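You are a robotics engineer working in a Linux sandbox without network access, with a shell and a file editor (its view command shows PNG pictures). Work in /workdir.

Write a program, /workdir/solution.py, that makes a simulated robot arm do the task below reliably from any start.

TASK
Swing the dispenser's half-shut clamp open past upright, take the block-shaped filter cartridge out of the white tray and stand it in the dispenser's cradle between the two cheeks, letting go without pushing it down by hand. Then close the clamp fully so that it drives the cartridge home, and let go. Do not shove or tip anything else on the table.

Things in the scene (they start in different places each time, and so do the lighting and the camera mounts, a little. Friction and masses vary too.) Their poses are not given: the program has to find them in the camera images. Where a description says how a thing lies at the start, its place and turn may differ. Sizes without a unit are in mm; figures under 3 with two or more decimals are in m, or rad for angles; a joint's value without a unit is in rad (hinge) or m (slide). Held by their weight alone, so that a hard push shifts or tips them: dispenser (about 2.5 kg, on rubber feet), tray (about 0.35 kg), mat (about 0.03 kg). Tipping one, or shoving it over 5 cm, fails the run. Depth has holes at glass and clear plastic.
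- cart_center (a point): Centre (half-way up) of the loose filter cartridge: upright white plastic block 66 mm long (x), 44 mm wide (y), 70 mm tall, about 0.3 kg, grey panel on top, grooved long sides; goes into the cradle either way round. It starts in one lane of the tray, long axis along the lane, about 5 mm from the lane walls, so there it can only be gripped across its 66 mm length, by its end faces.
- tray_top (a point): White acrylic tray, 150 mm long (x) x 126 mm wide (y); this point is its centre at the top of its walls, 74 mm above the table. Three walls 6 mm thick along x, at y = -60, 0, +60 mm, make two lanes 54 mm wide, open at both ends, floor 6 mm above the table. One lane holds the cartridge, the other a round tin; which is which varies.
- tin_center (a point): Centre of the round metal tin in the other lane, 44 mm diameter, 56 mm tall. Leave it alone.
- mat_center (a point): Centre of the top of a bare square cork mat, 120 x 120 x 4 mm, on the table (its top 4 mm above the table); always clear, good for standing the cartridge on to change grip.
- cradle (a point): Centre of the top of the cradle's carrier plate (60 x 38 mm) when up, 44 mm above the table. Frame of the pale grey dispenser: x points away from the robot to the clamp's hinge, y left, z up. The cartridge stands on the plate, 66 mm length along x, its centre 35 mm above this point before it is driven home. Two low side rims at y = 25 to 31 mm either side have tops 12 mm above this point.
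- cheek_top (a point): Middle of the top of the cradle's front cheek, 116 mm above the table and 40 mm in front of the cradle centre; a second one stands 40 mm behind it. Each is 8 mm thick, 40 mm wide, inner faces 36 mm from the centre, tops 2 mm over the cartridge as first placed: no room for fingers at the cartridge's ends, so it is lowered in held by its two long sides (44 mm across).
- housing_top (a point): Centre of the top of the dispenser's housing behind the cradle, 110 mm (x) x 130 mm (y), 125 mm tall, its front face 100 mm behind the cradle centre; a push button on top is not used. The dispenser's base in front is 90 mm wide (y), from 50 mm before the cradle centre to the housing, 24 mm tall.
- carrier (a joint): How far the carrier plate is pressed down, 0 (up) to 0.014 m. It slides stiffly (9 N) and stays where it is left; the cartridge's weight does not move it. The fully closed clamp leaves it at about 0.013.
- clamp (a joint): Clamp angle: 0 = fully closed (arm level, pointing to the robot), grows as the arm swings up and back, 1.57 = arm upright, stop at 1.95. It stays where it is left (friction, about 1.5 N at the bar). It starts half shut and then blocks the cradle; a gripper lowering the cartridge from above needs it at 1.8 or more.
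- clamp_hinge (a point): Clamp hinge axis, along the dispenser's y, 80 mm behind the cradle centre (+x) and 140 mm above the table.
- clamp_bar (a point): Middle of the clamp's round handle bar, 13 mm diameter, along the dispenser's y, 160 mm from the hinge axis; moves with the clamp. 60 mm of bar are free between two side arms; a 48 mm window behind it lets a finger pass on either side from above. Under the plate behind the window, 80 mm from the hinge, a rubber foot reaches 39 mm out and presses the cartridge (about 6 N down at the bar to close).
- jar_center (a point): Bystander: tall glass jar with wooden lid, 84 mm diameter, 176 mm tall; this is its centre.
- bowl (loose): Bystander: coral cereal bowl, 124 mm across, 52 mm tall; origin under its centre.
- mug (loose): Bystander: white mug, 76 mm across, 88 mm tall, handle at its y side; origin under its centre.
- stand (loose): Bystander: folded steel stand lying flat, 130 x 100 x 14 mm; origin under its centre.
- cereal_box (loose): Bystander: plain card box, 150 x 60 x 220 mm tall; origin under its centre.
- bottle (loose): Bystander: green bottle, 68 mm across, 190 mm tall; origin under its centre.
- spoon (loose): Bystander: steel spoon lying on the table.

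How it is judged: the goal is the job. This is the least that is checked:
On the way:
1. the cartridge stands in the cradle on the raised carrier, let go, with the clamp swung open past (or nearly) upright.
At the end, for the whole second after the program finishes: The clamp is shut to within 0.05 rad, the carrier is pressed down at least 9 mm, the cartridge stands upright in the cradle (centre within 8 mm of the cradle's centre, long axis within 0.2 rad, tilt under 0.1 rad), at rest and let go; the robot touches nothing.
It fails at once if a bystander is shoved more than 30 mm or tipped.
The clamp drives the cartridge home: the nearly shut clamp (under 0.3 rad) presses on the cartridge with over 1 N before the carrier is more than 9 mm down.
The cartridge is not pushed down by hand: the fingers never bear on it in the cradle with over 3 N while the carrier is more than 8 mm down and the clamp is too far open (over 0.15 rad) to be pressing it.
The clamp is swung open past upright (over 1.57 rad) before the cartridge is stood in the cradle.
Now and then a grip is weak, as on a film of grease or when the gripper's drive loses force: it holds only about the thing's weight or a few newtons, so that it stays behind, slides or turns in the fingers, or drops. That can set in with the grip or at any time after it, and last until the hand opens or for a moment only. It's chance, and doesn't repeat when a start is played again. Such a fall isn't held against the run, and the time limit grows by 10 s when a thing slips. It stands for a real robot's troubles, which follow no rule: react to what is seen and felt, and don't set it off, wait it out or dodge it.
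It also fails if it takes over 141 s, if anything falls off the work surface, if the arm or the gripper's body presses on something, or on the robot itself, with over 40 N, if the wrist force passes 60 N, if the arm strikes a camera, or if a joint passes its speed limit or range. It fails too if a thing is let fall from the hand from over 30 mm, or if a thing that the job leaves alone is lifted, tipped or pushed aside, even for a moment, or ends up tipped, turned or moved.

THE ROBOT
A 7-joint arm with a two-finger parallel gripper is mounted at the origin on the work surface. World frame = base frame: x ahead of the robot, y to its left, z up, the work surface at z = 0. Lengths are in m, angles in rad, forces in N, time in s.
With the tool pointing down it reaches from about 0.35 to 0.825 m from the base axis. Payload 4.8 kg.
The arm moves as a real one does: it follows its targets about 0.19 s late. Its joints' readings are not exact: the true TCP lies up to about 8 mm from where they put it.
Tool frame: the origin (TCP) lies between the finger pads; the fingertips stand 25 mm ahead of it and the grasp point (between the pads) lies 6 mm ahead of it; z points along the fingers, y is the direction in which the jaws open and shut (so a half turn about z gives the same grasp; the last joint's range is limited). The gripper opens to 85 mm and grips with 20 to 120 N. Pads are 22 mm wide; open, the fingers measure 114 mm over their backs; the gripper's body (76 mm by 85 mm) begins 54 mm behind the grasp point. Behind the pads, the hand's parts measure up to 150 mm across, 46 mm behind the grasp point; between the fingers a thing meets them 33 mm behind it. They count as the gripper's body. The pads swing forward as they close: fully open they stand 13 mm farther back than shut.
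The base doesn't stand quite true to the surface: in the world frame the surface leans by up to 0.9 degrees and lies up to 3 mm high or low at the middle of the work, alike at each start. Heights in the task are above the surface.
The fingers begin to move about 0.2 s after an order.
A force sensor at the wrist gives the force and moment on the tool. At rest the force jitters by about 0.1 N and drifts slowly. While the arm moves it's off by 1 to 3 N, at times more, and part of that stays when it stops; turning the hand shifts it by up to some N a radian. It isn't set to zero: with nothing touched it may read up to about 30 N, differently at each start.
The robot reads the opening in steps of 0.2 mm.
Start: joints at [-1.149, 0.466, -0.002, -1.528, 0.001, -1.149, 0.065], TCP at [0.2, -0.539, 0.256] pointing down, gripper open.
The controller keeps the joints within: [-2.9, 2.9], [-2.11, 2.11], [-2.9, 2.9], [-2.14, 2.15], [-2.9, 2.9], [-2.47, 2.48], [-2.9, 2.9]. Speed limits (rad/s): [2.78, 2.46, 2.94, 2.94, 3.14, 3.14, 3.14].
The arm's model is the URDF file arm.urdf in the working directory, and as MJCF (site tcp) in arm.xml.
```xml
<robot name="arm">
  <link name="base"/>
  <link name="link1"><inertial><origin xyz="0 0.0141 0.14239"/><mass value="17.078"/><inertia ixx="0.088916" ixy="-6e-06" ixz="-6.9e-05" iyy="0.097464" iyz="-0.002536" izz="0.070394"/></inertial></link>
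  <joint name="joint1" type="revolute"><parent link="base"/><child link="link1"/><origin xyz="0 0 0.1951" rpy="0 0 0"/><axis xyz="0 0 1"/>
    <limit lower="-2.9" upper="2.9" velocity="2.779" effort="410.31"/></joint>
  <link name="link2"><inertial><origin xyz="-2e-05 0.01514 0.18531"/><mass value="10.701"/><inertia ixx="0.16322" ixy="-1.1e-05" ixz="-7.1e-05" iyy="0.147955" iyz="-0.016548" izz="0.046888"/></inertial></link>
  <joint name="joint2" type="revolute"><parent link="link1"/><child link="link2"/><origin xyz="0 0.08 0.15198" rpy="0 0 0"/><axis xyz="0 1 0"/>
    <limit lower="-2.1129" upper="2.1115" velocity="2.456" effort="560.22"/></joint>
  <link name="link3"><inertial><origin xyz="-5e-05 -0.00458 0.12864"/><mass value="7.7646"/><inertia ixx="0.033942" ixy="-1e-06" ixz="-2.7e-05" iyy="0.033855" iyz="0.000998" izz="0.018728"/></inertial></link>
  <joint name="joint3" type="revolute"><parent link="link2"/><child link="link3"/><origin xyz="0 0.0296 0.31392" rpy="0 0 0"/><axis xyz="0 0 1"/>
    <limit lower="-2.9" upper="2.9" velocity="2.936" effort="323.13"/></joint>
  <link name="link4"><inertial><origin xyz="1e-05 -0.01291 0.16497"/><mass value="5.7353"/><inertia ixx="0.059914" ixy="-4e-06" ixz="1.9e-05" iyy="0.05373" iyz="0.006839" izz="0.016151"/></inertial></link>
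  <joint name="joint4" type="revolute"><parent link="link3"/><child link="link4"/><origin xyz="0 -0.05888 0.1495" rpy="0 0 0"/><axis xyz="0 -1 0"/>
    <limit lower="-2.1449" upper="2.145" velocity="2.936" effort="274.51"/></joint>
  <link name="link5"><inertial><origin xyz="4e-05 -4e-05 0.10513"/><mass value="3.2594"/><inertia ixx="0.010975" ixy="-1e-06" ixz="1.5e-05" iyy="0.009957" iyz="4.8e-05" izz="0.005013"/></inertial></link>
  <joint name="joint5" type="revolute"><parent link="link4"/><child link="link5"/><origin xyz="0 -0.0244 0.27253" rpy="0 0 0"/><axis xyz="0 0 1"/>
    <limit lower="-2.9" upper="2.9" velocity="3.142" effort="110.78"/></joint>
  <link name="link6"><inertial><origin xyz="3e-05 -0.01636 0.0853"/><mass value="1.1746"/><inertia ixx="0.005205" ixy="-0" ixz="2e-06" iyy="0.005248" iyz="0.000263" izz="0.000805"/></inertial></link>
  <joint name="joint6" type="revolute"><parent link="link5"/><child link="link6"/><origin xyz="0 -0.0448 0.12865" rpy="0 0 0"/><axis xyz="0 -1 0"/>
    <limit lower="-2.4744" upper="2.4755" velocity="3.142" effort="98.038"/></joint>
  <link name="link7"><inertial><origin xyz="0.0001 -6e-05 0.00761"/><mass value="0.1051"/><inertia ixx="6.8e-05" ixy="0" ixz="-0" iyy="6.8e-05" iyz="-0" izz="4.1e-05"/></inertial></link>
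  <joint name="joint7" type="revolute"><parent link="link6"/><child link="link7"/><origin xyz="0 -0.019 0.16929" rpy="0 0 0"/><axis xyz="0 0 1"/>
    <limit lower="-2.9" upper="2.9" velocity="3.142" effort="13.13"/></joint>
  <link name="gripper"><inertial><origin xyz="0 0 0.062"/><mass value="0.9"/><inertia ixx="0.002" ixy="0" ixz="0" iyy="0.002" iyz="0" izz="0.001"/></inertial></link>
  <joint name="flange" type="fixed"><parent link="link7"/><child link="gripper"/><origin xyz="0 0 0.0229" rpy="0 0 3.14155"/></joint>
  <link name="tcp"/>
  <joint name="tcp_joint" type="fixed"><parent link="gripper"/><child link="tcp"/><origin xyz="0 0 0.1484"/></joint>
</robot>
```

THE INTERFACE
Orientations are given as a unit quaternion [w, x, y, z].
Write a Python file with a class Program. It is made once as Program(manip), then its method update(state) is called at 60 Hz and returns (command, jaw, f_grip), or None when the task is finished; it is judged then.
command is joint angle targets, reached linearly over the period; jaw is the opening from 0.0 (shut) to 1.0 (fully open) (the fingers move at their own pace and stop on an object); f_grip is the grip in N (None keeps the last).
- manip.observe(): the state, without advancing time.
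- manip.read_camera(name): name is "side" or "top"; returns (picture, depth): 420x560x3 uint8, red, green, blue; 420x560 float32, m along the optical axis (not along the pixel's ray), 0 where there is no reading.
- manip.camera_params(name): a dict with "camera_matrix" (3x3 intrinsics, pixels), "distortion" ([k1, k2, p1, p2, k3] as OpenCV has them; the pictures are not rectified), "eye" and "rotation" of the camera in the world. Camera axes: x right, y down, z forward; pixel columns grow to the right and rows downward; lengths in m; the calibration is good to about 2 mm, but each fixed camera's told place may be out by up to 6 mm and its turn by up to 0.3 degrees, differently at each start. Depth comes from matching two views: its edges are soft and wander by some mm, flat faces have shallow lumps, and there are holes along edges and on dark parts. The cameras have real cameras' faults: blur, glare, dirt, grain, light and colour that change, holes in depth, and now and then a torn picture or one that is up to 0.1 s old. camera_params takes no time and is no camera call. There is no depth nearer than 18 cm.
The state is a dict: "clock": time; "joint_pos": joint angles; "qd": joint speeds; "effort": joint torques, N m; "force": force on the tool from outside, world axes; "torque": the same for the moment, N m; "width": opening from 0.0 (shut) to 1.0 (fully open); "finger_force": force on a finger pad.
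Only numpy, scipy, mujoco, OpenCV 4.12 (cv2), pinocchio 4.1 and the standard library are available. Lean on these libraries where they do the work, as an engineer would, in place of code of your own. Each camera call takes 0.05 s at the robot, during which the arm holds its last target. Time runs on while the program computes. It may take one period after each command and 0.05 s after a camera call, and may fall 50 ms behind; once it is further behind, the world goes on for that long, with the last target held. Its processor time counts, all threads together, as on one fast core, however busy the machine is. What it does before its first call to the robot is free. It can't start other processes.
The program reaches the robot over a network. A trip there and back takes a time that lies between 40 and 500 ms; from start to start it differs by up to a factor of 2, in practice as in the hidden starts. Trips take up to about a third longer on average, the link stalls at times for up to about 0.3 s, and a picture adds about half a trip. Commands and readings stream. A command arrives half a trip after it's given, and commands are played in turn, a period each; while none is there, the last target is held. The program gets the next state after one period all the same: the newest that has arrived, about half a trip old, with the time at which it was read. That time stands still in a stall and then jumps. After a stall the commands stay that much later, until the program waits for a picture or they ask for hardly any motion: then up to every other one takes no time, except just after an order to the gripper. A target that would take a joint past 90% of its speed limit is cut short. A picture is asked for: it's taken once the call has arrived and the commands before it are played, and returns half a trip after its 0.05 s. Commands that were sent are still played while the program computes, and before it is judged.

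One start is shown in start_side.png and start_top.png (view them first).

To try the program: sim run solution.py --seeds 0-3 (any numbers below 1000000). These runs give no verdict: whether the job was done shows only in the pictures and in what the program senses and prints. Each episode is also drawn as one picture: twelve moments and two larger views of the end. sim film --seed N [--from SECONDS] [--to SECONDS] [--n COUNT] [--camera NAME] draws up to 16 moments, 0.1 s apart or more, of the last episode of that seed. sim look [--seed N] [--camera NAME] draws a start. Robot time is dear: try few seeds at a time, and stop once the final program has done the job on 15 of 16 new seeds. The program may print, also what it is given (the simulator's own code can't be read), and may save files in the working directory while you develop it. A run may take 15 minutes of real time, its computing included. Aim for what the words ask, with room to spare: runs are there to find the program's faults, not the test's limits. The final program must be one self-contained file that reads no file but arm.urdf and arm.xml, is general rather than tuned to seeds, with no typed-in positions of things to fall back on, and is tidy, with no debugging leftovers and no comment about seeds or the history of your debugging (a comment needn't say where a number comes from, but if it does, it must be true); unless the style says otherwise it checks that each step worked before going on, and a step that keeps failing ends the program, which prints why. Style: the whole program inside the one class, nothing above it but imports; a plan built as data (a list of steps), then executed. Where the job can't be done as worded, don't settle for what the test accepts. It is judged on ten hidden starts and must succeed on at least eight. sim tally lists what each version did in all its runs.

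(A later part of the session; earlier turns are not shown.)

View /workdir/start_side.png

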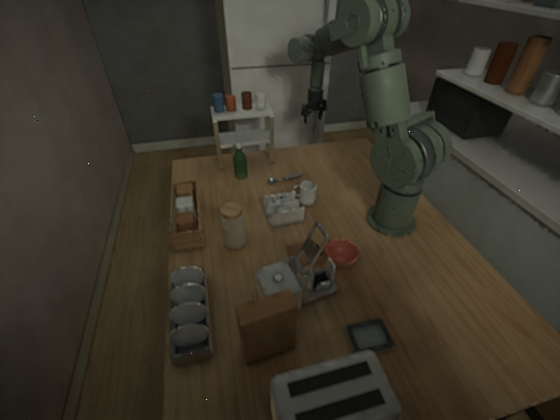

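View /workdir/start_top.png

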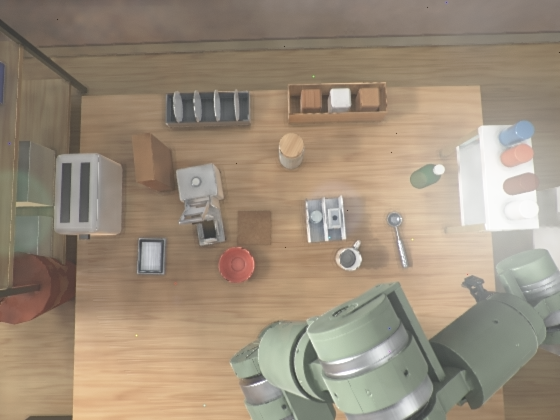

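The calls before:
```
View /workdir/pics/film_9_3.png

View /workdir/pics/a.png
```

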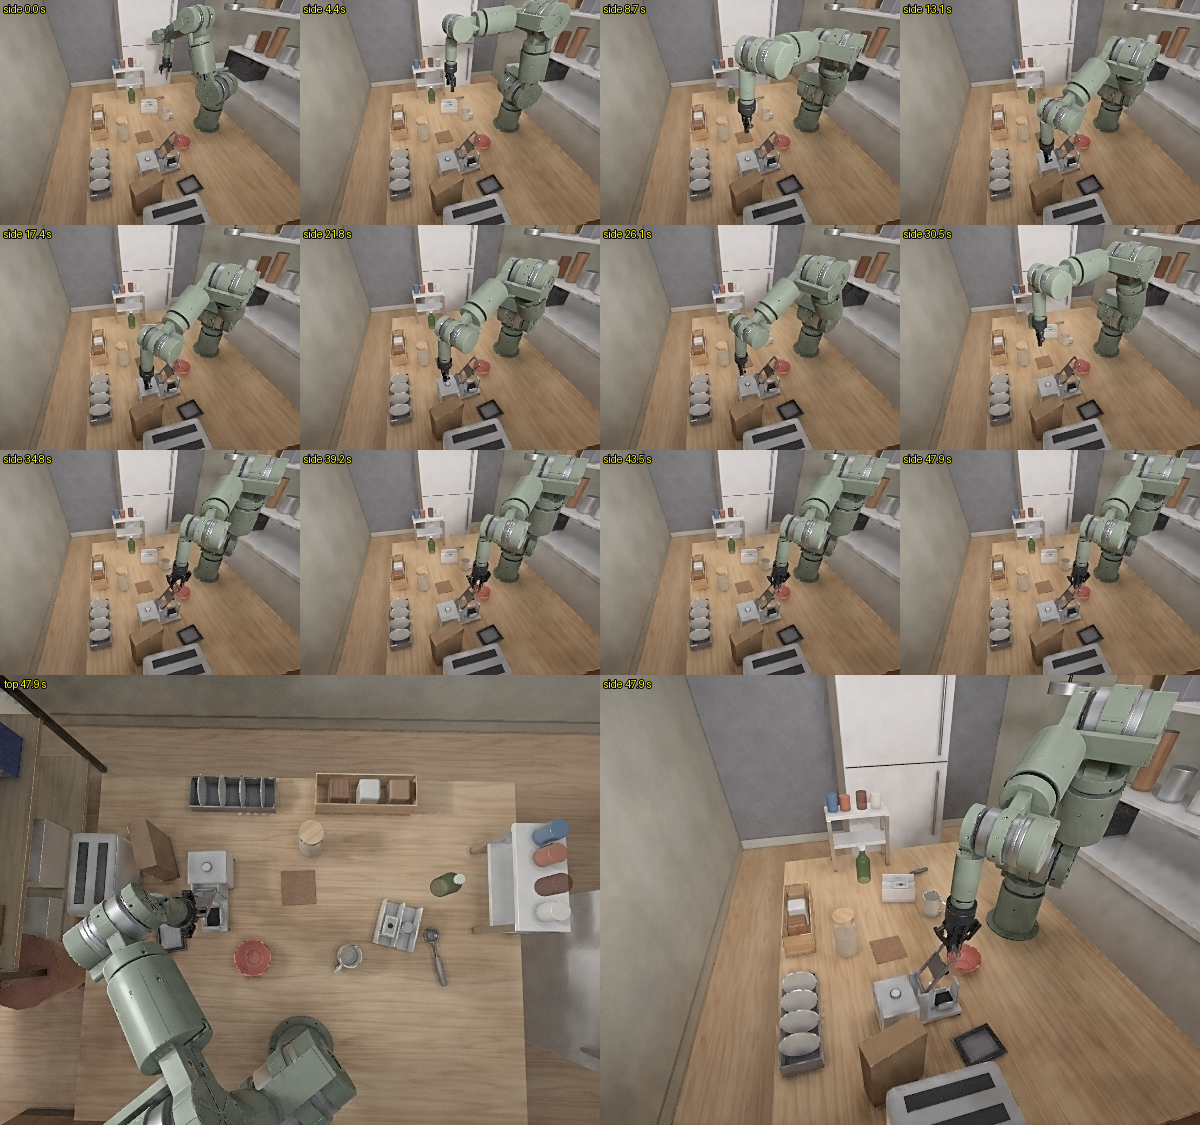

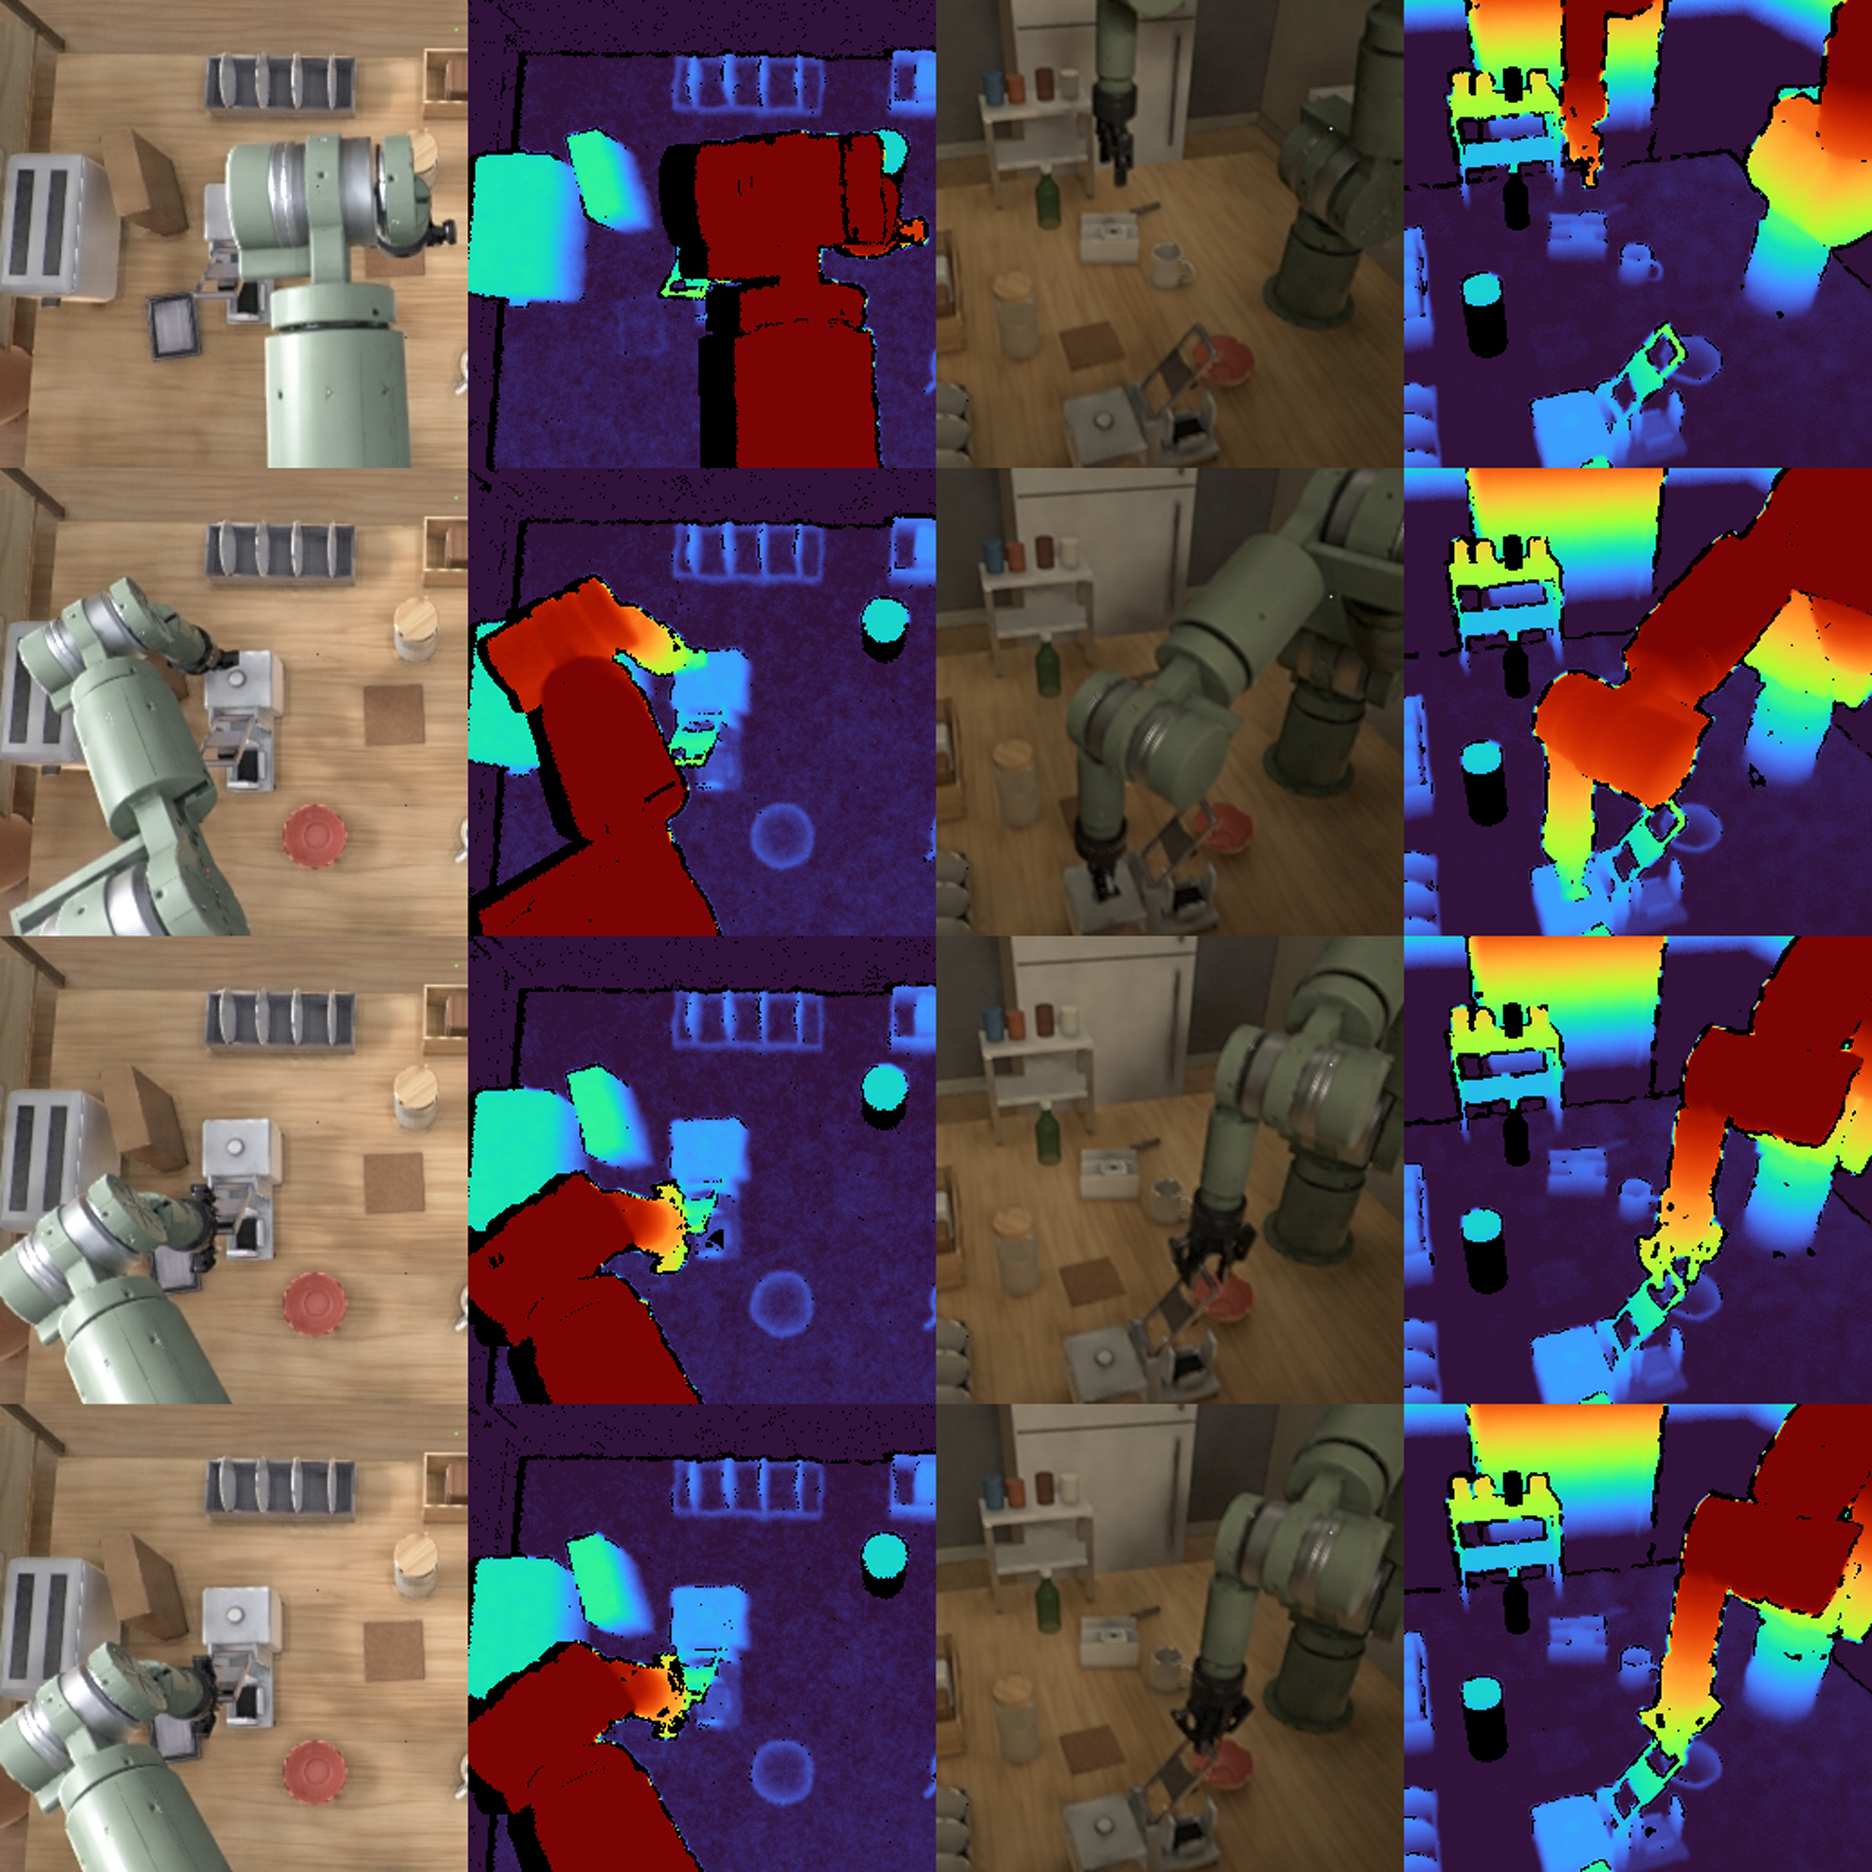

